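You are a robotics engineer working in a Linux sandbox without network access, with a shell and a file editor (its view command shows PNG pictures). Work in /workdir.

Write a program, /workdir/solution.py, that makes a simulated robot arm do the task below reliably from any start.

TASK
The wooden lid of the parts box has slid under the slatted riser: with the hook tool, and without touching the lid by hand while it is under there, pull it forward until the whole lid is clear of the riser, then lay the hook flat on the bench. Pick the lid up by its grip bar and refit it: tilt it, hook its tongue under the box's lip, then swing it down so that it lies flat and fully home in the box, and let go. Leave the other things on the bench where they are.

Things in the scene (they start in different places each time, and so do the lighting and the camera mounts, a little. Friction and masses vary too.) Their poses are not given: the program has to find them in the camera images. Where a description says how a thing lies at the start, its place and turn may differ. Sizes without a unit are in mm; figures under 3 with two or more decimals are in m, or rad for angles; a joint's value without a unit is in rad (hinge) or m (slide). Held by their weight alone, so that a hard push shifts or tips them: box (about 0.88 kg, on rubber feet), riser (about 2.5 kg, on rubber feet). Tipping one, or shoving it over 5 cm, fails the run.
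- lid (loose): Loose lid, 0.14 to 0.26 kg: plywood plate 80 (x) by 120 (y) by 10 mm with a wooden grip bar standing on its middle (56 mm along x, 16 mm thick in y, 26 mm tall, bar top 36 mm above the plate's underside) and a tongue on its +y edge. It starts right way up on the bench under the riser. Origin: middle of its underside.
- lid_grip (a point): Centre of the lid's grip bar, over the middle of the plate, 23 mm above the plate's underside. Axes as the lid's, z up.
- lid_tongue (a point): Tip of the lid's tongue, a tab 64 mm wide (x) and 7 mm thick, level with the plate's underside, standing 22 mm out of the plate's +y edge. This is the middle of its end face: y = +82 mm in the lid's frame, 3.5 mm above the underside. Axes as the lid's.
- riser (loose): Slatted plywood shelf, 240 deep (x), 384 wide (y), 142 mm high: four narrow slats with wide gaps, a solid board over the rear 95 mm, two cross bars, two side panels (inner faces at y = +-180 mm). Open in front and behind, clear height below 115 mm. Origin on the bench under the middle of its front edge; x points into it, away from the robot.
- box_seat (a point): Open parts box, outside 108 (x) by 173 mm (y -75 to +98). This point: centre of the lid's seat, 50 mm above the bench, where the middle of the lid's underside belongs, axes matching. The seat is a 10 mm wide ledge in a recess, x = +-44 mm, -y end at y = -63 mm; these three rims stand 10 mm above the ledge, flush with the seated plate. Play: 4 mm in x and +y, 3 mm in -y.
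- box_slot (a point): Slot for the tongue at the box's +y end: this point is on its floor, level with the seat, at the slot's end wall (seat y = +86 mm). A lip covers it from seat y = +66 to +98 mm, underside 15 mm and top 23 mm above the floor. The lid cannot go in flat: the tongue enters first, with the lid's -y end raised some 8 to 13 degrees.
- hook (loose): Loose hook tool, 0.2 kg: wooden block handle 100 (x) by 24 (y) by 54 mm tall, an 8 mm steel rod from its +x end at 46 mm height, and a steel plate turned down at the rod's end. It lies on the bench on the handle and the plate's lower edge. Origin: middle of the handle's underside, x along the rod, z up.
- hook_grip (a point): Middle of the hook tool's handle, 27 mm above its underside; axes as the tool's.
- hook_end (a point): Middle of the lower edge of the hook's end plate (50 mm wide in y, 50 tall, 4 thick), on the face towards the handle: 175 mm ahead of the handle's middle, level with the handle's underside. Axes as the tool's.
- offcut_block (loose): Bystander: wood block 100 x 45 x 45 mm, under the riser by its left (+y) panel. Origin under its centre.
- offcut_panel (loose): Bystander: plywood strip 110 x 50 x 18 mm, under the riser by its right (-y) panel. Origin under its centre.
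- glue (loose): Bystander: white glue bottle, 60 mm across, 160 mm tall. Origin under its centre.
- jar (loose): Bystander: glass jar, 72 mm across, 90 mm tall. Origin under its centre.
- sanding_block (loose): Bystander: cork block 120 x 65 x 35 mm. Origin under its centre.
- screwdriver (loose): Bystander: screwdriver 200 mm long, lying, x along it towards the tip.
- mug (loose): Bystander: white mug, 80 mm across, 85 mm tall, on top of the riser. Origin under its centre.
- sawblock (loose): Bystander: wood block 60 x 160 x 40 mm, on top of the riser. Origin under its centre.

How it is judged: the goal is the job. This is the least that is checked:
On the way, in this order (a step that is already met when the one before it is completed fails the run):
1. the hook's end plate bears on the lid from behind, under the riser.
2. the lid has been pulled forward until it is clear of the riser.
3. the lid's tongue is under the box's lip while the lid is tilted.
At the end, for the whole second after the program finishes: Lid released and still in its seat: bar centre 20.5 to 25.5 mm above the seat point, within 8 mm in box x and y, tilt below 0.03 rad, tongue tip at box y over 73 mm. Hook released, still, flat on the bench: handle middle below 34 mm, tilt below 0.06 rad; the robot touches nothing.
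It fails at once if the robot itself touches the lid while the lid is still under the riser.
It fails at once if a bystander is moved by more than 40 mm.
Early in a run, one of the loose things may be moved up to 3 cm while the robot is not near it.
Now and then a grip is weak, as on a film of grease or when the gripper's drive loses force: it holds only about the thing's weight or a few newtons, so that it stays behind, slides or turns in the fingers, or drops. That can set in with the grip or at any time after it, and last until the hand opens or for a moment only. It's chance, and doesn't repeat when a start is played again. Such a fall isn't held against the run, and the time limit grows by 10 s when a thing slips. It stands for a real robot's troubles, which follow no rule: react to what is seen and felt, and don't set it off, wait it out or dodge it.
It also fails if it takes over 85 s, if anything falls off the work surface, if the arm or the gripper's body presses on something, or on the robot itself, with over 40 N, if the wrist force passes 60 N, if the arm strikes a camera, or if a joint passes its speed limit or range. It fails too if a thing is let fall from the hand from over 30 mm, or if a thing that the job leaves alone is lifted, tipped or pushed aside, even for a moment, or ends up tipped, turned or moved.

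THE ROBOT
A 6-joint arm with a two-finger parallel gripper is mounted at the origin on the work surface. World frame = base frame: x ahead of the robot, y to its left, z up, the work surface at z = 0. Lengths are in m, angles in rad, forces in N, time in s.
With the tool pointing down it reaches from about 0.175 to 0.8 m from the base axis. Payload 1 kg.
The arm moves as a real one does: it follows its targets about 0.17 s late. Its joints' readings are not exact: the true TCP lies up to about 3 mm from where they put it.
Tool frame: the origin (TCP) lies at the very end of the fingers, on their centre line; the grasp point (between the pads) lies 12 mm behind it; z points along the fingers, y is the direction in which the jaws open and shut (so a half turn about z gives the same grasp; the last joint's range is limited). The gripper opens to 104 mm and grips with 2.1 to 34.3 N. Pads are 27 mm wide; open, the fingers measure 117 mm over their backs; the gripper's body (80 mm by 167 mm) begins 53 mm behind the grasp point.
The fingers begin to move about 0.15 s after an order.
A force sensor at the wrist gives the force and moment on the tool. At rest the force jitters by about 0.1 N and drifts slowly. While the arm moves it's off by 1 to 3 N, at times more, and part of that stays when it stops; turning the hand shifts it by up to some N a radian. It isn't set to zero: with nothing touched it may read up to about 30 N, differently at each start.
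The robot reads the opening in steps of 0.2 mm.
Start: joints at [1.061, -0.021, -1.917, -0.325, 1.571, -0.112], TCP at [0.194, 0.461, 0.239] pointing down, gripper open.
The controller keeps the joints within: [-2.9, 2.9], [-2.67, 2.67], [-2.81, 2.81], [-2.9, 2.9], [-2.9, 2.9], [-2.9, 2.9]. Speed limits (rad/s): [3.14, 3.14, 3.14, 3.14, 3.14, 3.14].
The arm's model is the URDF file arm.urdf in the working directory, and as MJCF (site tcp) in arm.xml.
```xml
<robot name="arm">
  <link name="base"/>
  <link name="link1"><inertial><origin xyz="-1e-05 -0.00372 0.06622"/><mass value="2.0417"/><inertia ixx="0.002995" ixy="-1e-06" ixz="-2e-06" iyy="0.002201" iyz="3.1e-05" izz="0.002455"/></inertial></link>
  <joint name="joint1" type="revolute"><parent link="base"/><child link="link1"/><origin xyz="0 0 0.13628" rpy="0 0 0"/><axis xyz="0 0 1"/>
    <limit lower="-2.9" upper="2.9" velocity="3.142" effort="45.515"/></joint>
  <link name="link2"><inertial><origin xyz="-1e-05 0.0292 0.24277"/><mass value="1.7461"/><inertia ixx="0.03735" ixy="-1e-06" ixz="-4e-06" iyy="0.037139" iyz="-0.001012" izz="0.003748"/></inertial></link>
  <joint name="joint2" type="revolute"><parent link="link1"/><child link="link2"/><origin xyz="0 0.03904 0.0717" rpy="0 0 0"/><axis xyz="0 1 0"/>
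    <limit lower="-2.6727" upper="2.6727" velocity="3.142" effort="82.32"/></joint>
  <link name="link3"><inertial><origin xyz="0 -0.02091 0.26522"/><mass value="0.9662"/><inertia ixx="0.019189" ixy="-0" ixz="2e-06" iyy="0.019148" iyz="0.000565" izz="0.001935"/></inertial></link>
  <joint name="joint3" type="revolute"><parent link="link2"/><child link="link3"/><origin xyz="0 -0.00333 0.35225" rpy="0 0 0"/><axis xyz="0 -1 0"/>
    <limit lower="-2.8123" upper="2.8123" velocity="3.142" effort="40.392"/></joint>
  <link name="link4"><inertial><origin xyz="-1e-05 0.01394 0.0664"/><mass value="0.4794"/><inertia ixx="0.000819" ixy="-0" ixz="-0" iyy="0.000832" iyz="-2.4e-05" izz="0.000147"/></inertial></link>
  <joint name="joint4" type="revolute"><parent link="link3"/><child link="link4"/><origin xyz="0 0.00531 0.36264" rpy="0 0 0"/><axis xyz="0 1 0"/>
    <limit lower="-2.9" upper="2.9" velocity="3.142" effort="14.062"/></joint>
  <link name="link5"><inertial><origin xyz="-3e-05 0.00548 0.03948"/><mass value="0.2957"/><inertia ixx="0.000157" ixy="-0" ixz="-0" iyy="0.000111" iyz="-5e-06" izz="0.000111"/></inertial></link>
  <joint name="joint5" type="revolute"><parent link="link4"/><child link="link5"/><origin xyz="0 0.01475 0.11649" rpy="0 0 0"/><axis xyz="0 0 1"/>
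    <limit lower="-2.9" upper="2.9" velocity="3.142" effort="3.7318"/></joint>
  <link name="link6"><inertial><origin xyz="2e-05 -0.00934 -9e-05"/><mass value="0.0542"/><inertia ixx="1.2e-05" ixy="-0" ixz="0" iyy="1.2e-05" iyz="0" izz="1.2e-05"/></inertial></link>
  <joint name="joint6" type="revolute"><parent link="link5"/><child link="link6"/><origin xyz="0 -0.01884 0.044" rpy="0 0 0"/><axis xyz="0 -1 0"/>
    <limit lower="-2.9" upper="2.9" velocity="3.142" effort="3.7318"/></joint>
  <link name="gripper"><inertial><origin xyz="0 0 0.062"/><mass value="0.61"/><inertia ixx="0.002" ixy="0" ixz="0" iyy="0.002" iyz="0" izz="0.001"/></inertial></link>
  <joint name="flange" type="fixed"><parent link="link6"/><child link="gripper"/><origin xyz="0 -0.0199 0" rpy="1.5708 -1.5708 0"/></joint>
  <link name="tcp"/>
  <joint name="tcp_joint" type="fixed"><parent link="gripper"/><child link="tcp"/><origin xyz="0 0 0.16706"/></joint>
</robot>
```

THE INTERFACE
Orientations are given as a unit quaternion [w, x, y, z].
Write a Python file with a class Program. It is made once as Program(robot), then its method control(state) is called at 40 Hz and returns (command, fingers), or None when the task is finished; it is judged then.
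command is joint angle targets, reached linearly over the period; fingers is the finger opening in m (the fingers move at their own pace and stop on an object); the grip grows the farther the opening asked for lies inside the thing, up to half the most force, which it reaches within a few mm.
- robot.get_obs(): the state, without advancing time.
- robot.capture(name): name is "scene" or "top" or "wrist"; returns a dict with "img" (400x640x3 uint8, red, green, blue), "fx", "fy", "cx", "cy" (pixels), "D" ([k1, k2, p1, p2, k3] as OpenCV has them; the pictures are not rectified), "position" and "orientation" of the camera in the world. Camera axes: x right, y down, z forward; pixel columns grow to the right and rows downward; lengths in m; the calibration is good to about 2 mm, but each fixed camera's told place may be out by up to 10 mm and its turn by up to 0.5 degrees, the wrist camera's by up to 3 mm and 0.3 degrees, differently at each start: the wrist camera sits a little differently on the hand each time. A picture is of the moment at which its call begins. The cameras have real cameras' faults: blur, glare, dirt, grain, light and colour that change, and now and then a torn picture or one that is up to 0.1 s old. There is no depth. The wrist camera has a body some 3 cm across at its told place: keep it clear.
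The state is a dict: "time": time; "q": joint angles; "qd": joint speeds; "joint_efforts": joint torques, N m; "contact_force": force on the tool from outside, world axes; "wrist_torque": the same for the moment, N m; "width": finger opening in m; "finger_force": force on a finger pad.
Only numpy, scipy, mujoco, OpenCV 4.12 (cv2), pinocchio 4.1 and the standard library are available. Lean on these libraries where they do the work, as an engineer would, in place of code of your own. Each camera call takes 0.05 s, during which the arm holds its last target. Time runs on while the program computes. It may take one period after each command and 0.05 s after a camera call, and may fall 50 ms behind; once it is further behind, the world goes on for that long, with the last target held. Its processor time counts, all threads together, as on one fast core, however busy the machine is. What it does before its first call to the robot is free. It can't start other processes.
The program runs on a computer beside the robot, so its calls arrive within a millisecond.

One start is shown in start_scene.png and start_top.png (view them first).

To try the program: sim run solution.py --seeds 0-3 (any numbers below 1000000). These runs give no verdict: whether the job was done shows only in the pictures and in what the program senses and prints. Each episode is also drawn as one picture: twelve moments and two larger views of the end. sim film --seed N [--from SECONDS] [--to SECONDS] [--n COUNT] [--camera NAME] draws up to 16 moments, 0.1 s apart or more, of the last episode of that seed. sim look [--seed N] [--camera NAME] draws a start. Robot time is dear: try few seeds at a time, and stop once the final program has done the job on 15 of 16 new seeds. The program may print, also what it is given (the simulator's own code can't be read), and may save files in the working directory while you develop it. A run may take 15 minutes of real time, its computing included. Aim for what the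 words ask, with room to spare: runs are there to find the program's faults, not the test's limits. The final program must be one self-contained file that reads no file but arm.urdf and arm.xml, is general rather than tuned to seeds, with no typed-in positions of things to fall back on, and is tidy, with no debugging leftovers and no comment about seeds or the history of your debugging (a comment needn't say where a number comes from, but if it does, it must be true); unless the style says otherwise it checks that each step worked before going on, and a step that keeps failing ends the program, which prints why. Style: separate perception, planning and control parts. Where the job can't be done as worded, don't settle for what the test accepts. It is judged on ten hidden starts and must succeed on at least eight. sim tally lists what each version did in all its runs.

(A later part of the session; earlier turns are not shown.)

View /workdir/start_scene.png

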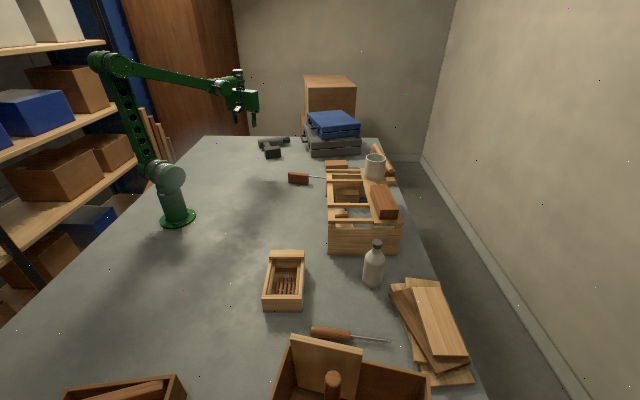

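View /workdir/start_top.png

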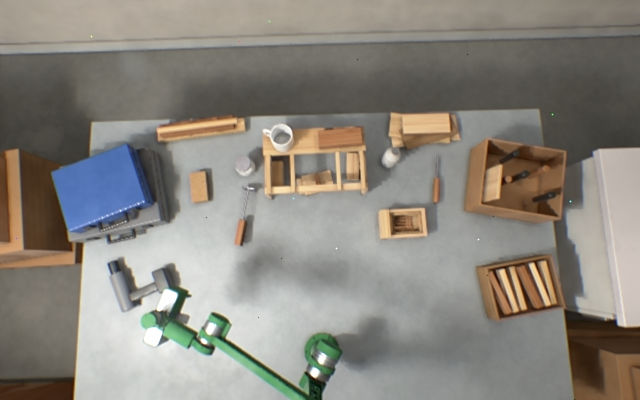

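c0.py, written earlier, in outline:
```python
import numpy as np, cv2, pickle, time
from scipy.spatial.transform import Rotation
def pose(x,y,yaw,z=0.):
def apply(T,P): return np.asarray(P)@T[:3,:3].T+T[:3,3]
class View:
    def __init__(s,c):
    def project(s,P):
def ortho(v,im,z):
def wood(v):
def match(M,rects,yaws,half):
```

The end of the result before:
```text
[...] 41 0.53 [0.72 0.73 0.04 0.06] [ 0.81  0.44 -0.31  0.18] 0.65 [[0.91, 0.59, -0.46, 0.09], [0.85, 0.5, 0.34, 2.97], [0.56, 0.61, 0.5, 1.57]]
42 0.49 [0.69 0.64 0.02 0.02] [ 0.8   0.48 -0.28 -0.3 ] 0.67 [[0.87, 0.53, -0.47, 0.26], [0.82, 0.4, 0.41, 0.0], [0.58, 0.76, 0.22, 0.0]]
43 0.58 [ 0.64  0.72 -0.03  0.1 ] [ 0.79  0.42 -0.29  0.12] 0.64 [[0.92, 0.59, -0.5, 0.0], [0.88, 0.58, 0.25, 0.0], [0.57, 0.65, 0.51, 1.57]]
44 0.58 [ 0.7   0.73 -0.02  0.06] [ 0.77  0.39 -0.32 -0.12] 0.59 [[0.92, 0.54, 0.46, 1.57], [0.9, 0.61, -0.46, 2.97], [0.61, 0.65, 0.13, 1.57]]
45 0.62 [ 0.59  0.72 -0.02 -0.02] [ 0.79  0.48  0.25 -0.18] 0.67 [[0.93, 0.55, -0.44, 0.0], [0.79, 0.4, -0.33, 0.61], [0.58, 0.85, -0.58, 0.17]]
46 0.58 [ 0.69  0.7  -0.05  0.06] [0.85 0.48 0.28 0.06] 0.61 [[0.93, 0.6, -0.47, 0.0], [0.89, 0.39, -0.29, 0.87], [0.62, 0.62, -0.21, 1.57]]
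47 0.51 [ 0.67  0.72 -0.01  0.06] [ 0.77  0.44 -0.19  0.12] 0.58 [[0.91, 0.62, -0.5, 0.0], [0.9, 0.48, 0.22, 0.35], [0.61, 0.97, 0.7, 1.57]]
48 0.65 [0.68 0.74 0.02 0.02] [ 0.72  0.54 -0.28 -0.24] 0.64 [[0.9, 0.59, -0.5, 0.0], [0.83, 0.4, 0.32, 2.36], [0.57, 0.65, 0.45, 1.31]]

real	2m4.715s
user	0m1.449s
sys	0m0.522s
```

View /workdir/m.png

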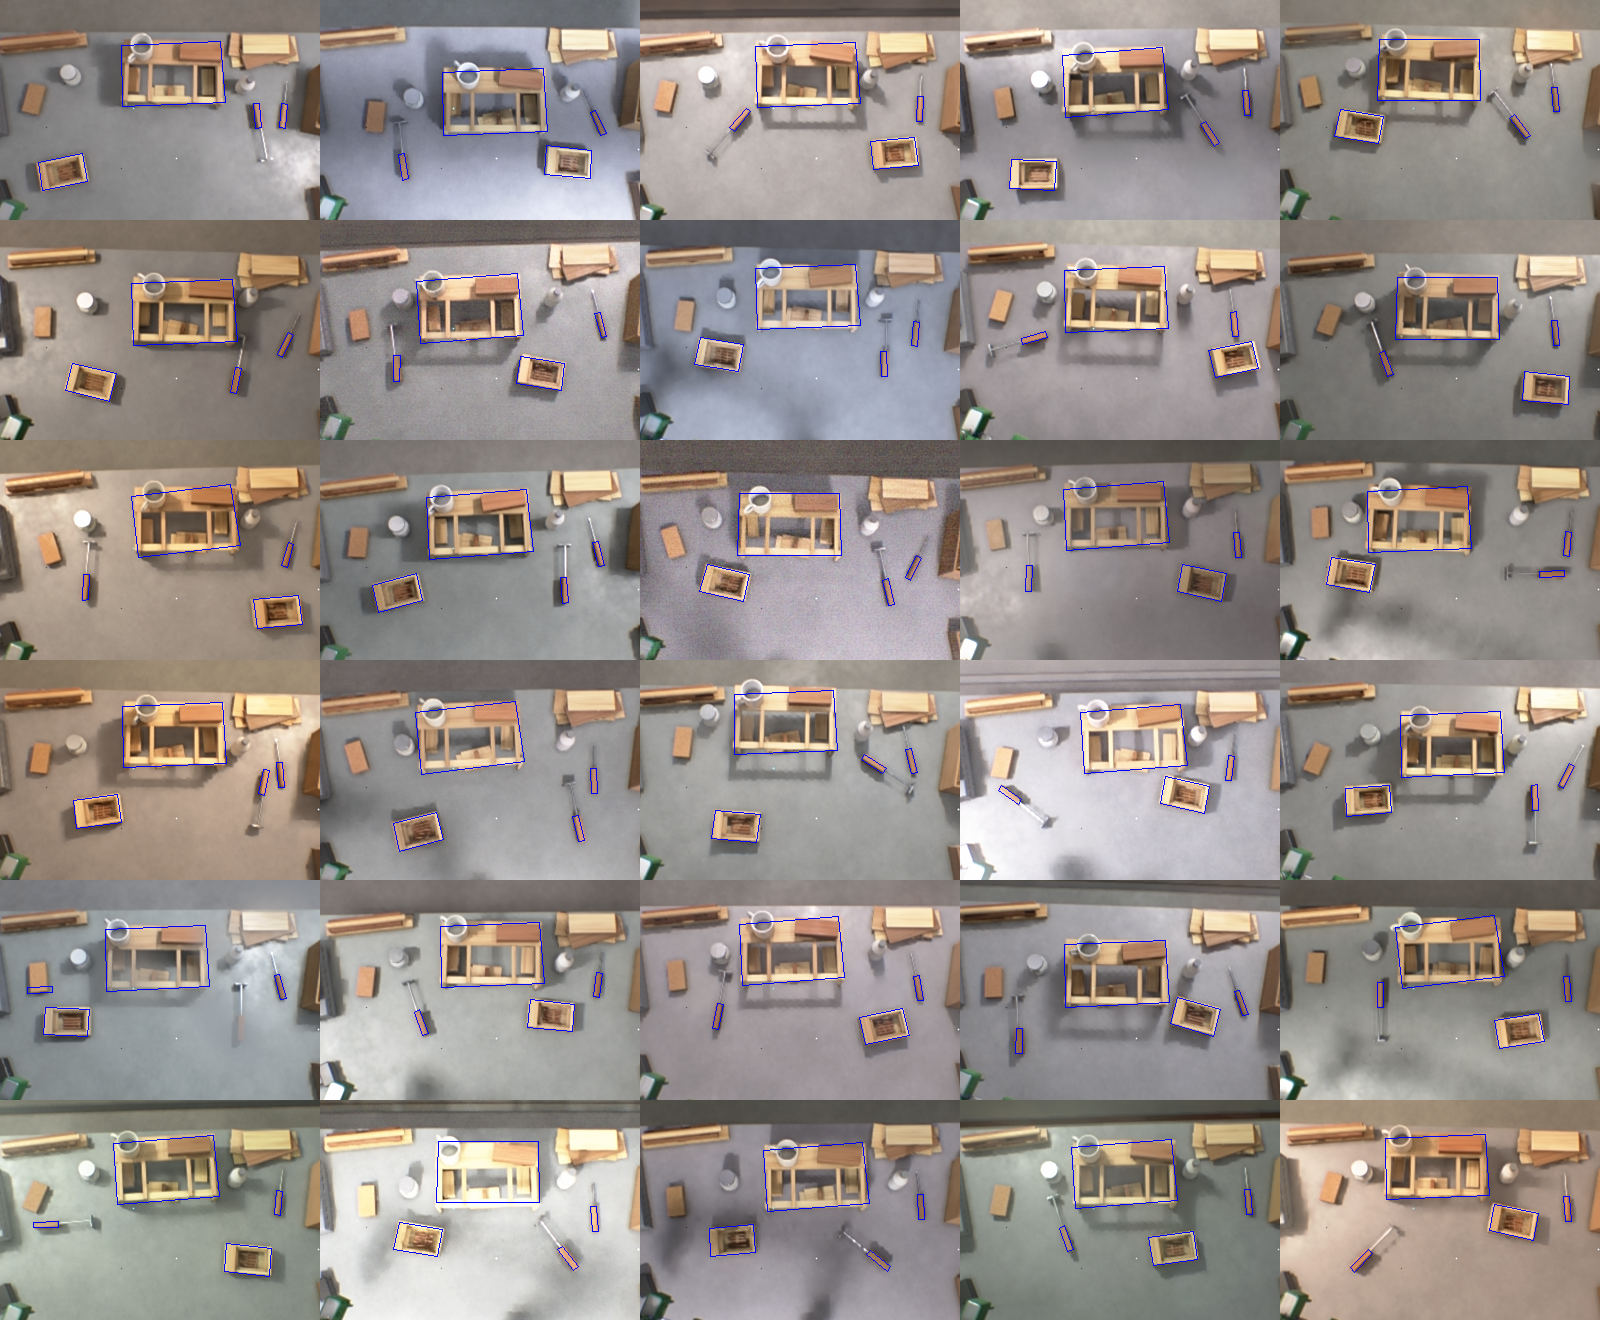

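```bash
cd /workdir; sed '/^if __name__/,$d' c0.py > p1.py; cat >> p1.py <<'E'
import mujoco
m=mujoco.MjModel.from_xml_path('arm.xml');d=mujoco.MjData(m)
def fk(q):
    d.qpos[:]=q;mujoco.mj_kinematics(m,d);T=np.eye(4);T[:3,3]=d.site_xpos[0];T[:3,:3]=d.site_xmat[0].reshape(3,3);return T
def ik(T):
    q=np.array([np.arctan2(T[1,3],T[0,3]),.3,-1.9,-.6,1.57,0]);J=np.zeros((6,6))
    for i in range(60):
        C=fk(q);e=np.r_[T[:3,3]-C[:3,3],Rotation.from_matrix(T[:3,:3]@C[:3,:3].T).as_rotvec()]
        if abs(e).max()<1e-6:break
        mujoco.mj_comPos(m,d);mujoco.mj_jacSite(m,d,J[:3],J[3:],0);q+=np.clip(np.linalg.solve(J,e),-.3,.3)
    return q
def tool(x,y,z,yaw,lean):
    T=pose(x,y,yaw,z);T[:3,:3]=T[:3,:3]@Rotation.from_euler('y',-lean).as_matrix()@np.diag([1,-1,-1]);return T
class Program:
    def __init__(s,r): s.r=r;s.g=s.run();s.out=[];s.log=[]
    def control(s,st):
        s.st=st;c=next(s.g,None);s.log.append((st,c));return c
    def go(s,T,w=.104):
        q=ik(T);n=int(40*max(.8,abs(q-s.q).max()/.9));q0=s.q
        for k in range(1,n+1):
            u=k/n;yield q0+(q-q0)*(u*u*(3-2*u)),w
        s.q=q
        for k in range(18): yield q,w
        print(s.st['time'],np.round(s.st['q']-q,4),np.round((fk(s.st['q'])-T)[:3,3]*1e3,1),np.round(s.st['contact_force'],1))
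        s.out.append([s.r.capture('wrist') for k in range(3)])
    def run(s):
        s.q=s.st['q'];s.out+=[[s.r.capture(n) for k in range(3)] for n in('top','scene')]
        r,b,h,w=coarse(View(s.out[0][0]));r=r[0];b=b[0];h=max(h[:2],key=lambda c:np.hypot(c[1]-.58,c[2]+.47))
        print(r,b,h)
        yield from s.go(tool(h[1]-.02,h[2],.21,0,0))
        yield from s.go(tool(r[1]-.2,r[2],.22,0,.3))
        yield from s.go(tool(r[1]-.07,r[2]-.018,.20,0,.25))
        yield from s.go(tool(r[1]-.2,r[2],.22,0,.6))
        yield from s.go(tool(b[1],b[2],.2,0,.25))
        yield from s.go(tool(b[1],b[2],.11,0,.25))
        yield from s.go(tool(b[1]-.05,b[2],.11,0,.25),.016)
        pickle.dump((s.out,s.log,r,b,h),open('d/p1_%d.pkl'%(r[1]*1000),'wb'))
E
sim run p1.py --seeds 20; sim run p1.py --seeds 11; ls d; python -c "
import cv2,numpy as np,pickle,glob
for n,f in enumerate(sorted(glob.glob('d/p1_*'))):
  o=pickle.load(open(f,'rb'))[0];I=[c[0]['img'][...,::-1] for c in o]
  cv2.imwrite(f'm{n}.png',np.vstack([np.hstack(I[k:k+3]) for k in (0,3,6)]))"
```

View /workdir/m0.png

View /workdir/m1.png

```text
seed 20: ran (11.88 s, 0.26 s of it while the program computed)
  peaks (forces smoothed over 0.04 s; joint_speed as a share of its limit): {'wrist_N': 1.65, 'joint_speed': 0.44}
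  printed:
    (np.float32(0.7119177), np.float64(0.6040000000000004), np.float64(-0.0799999999999994), np.float64(0.05999999999999983)) (np.float32(0.8569747), np.float64(0.3760000000000002), np.float64(-0.37199999999999966), np.float64(-0.12000000000000044)) (np.float32(0.8846912), np.float64(0.3600000000000002), np.float64(0.2680000000000009), np.float64(0.17453292519943295))
    1.8083 [ 0.0001  0.      0.0001  0.0009 -0.0006  0.0003] [-0.1 -0.1 -0.1] [20.8 -4.1  4.2]
    3.4333 [ 0.0005  0.      0.0001  0.0002 -0.0003 -0.0007] [0.  0.1 0. ] [20.9 -4.5  4.5]
    4.8333 [-0.0004 -0.0009 -0.0008 -0.      0.0002  0.0006] [-0.3 -0.1  0.1] [21.  -4.4  4.4]
    6.2333 [ 0.0022  0.0008  0.0012  0.0002 -0.0004 -0.0005] [0.5 0.7 0.3] [20.9 -4.4  4.8]
    7.6333 [-0.0007 -0.0009 -0.0012 -0.0005  0.0003  0.0001] [-0.4  0.1 -0. ] [21.  -4.4  4. ]
    9.0333 [ 0.0008 -0.0003  0.0005  0.0002  0.     -0.0001] [0.4 0.1 0.4] [20.7 -4.5  4.2]
    10.4333 [-0.0008  0.0001  0.0001 -0.     -0.     -0.    ] [-0.3 -0.3  0. ] [21.  -4.4  4.3]
seed 20 drawn, picture: /workdir/pics/film_2_20.png
1 run
seed 11: ran (13.15 s, 0.23 s of it while the program computed)
  peaks (forces smoothed over 0.04 s; joint_speed as a share of its limit): {'wrist_N': 1.75, 'joint_speed': 0.45}
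  printed:
    (np.float32(0.611875), np.float64(0.6440000000000005), np.float64(0.020000000000000684), np.float64(0.01999999999999985)) (np.float32(0.74242526), np.float64(0.41200000000000025), np.float64(0.2520000000000009), np.float64(0.17999999999999927)) (np.float32(0.7977126), np.float64(0.42800000000000027), np.float64(-0.44799999999999973), np.float64(0.4363323129985824))
    3.175 [ 0.0006 -0.0004 -0.0005  0.0005  0.0019 -0.0003] [ 0.4  0.7 -0.1] [-14.7   9.2 -10.7]
    4.7 [-0.0004  0.0009  0.0013  0.0003 -0.0028  0.0007] [ 0.4 -0.8  0.2] [-14.7   8.7 -10.9]
    6.1 [-0.0015 -0.0008 -0.0007 -0.     -0.0003  0.0001] [-0.2 -0.9  0.1] [-14.7   8.9 -10.4]
    7.5 [ 0.0014  0.0008  0.0012  0.0003 -0.0001 -0.0003] [0.4 0.6 0.2] [-14.7   9.1 -10.8]
    8.9 [-0.0009 -0.0006 -0.001  -0.0005  0.001  -0.0001] [-0.1 -0.3 -0.2] [-14.6   9.  -10.8]
    10.3 [-0.0012 -0.0003  0.0006  0.0002 -0.0002  0.0001] [ 0.6 -0.4  0.4] [-14.2   8.8 -10.4]
    11.7 [ 0.0012  0.0001  0.0001 -0.     -0.     -0.    ] [-0.3  0.5  0. ] [-14.3   9.1 -10.8]
seed 11 drawn, picture: /workdir/pics/film_3_11.png
1 run
p0.pkl
p1_604.pkl
p1_644.pkl
```

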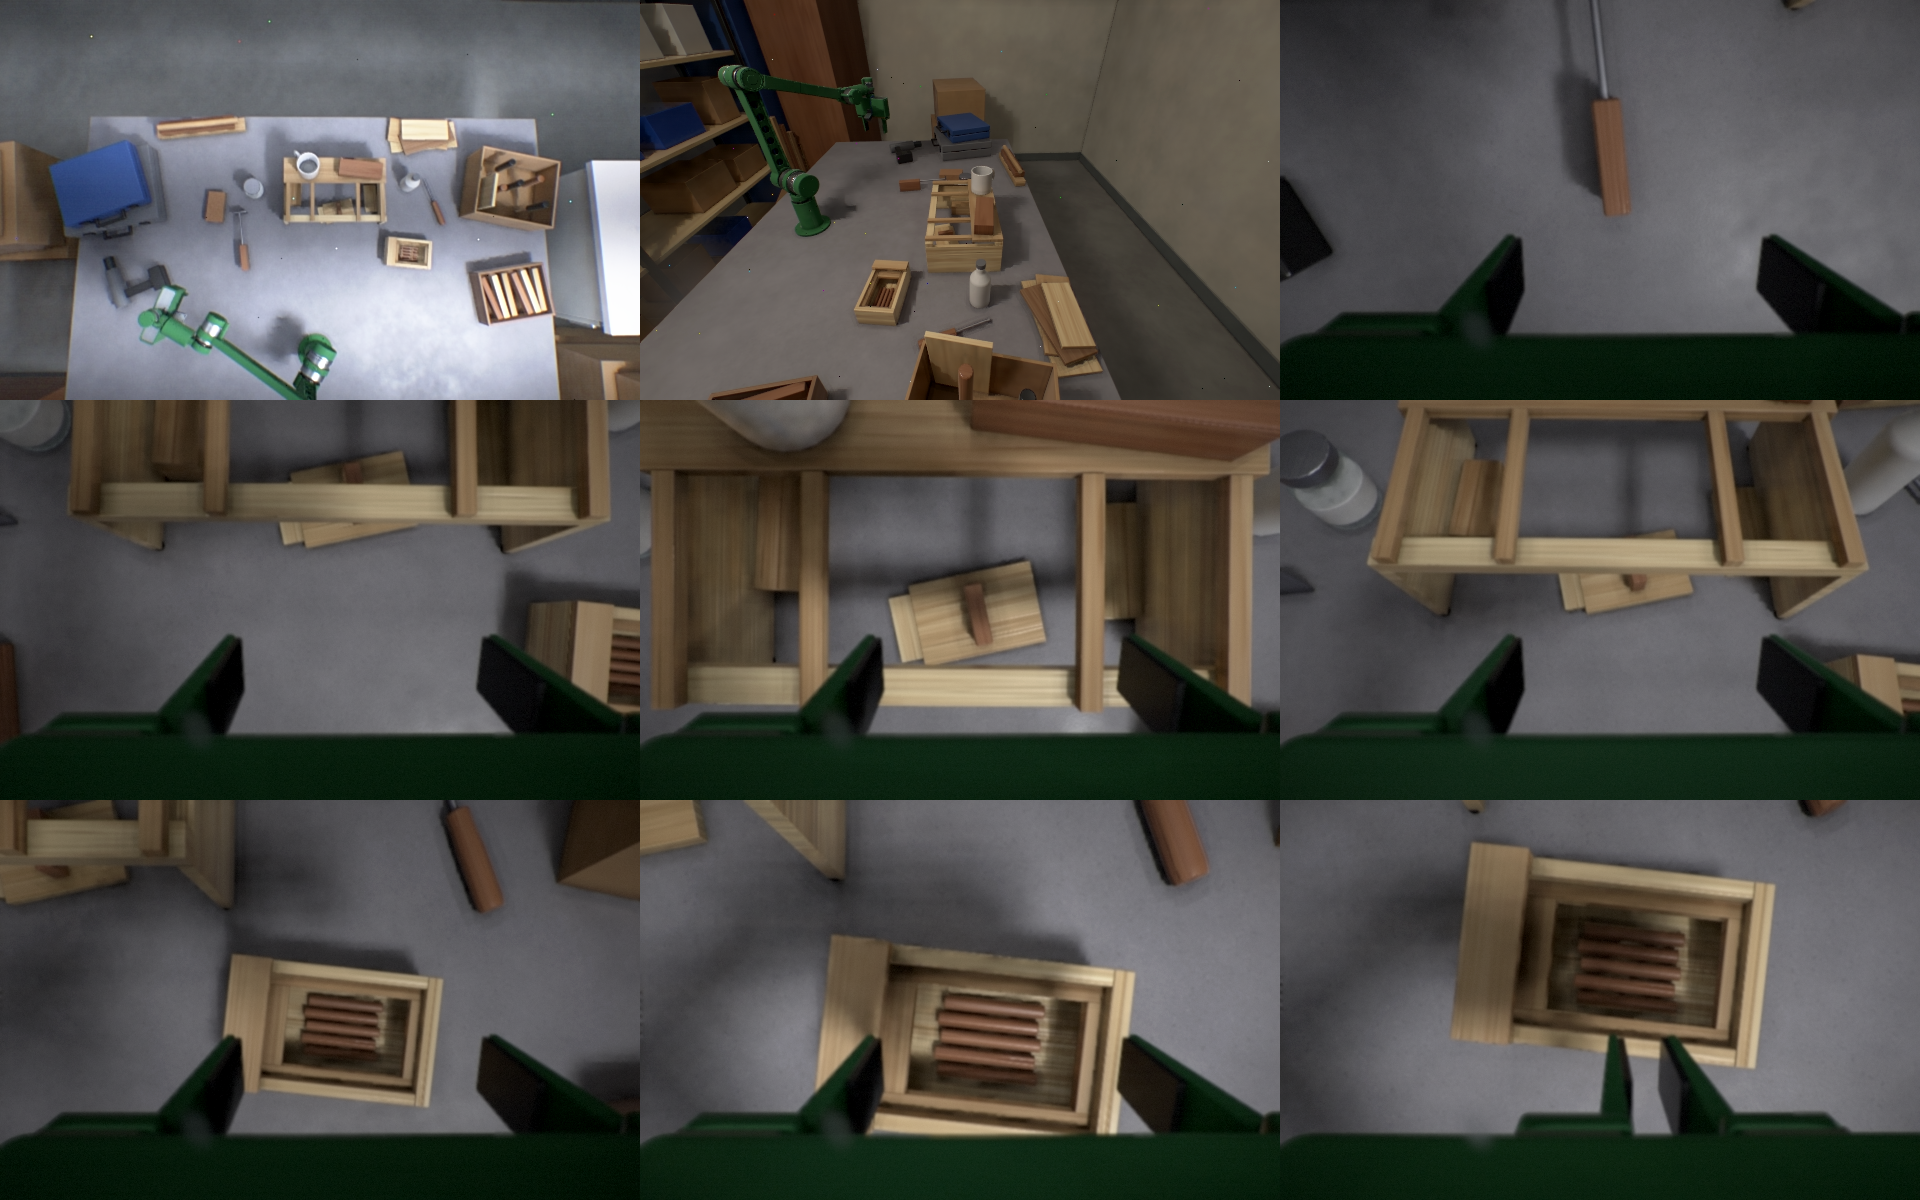

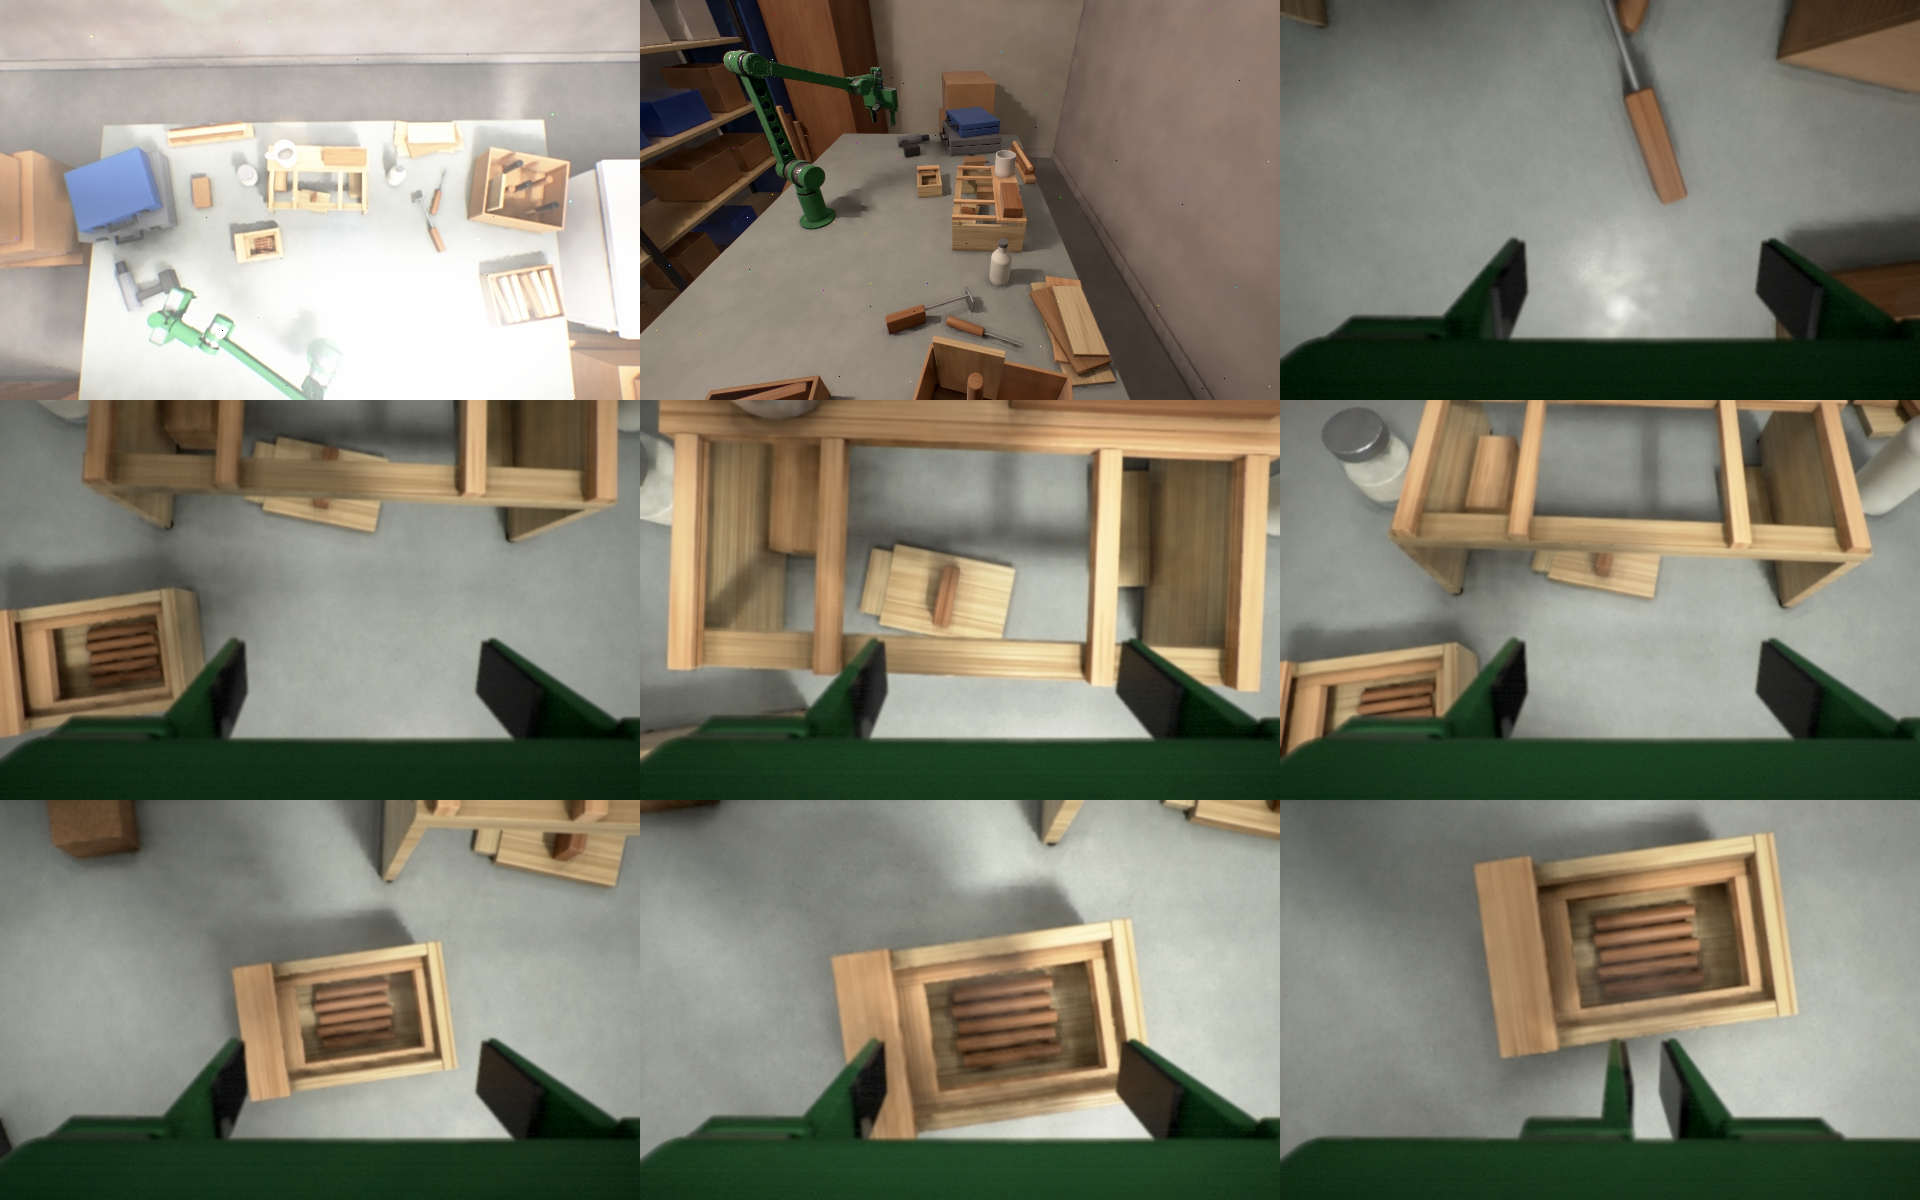

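```bash
cd /workdir; cat > o.py <<'E'
from c0 import *
def orth(v,T,xr,yr,z,res):
    xs=np.arange(xr[1],xr[0],-res);ys=np.arange(yr[1],yr[0],-res);X,Y=np.meshgrid(xs,ys,indexing='ij')
    im=cv2.remap(v.img[...,::-1],v.project(apply(T,np.stack([X,Y,X*0+z],-1))).astype(np.float32),None,cv2.INTER_CUBIC)
    for x in np.arange(-.3,.3,.02):
        r=int(round((xr[1]-x)/res));cv2.line(im,(0,r),(25,r),(0,255,255));cv2.putText(im,'%d'%round(x*1e3),(28,r+4),0,.4,(0,255,255))
        r=int(round((yr[1]-x)/res));cv2.line(im,(r,0),(r,25),(0,255,255));cv2.putText(im,'%d'%round(x*1e3),(r-10,38),0,.35,(0,255,255))
    return im
o,log,r,b,h=pickle.load(open('d/p1_644.pkl','rb'))
A=orth(View(o[4][0]),pose(r[1]-.12,r[2],-.035),(-.04,.2),(-.22,.22),.142,.0004)
B=orth(View(o[4][0]),pose(r[1]-.12,r[2],-.035),(-.04,.2),(-.22,.22),.01,.0004)
C=orth(View(o[8][0]),pose(b[1],b[2],.125),(-.07,.07),(-.11,.11),.05,.0002)
cv2.imwrite('m.png',np.vstack([A[:,:1100],B[:,:1100],C[:,:1100]]))
E
python o.py
```

View /workdir/m.png

View /workdir/pics/film_2_20.png

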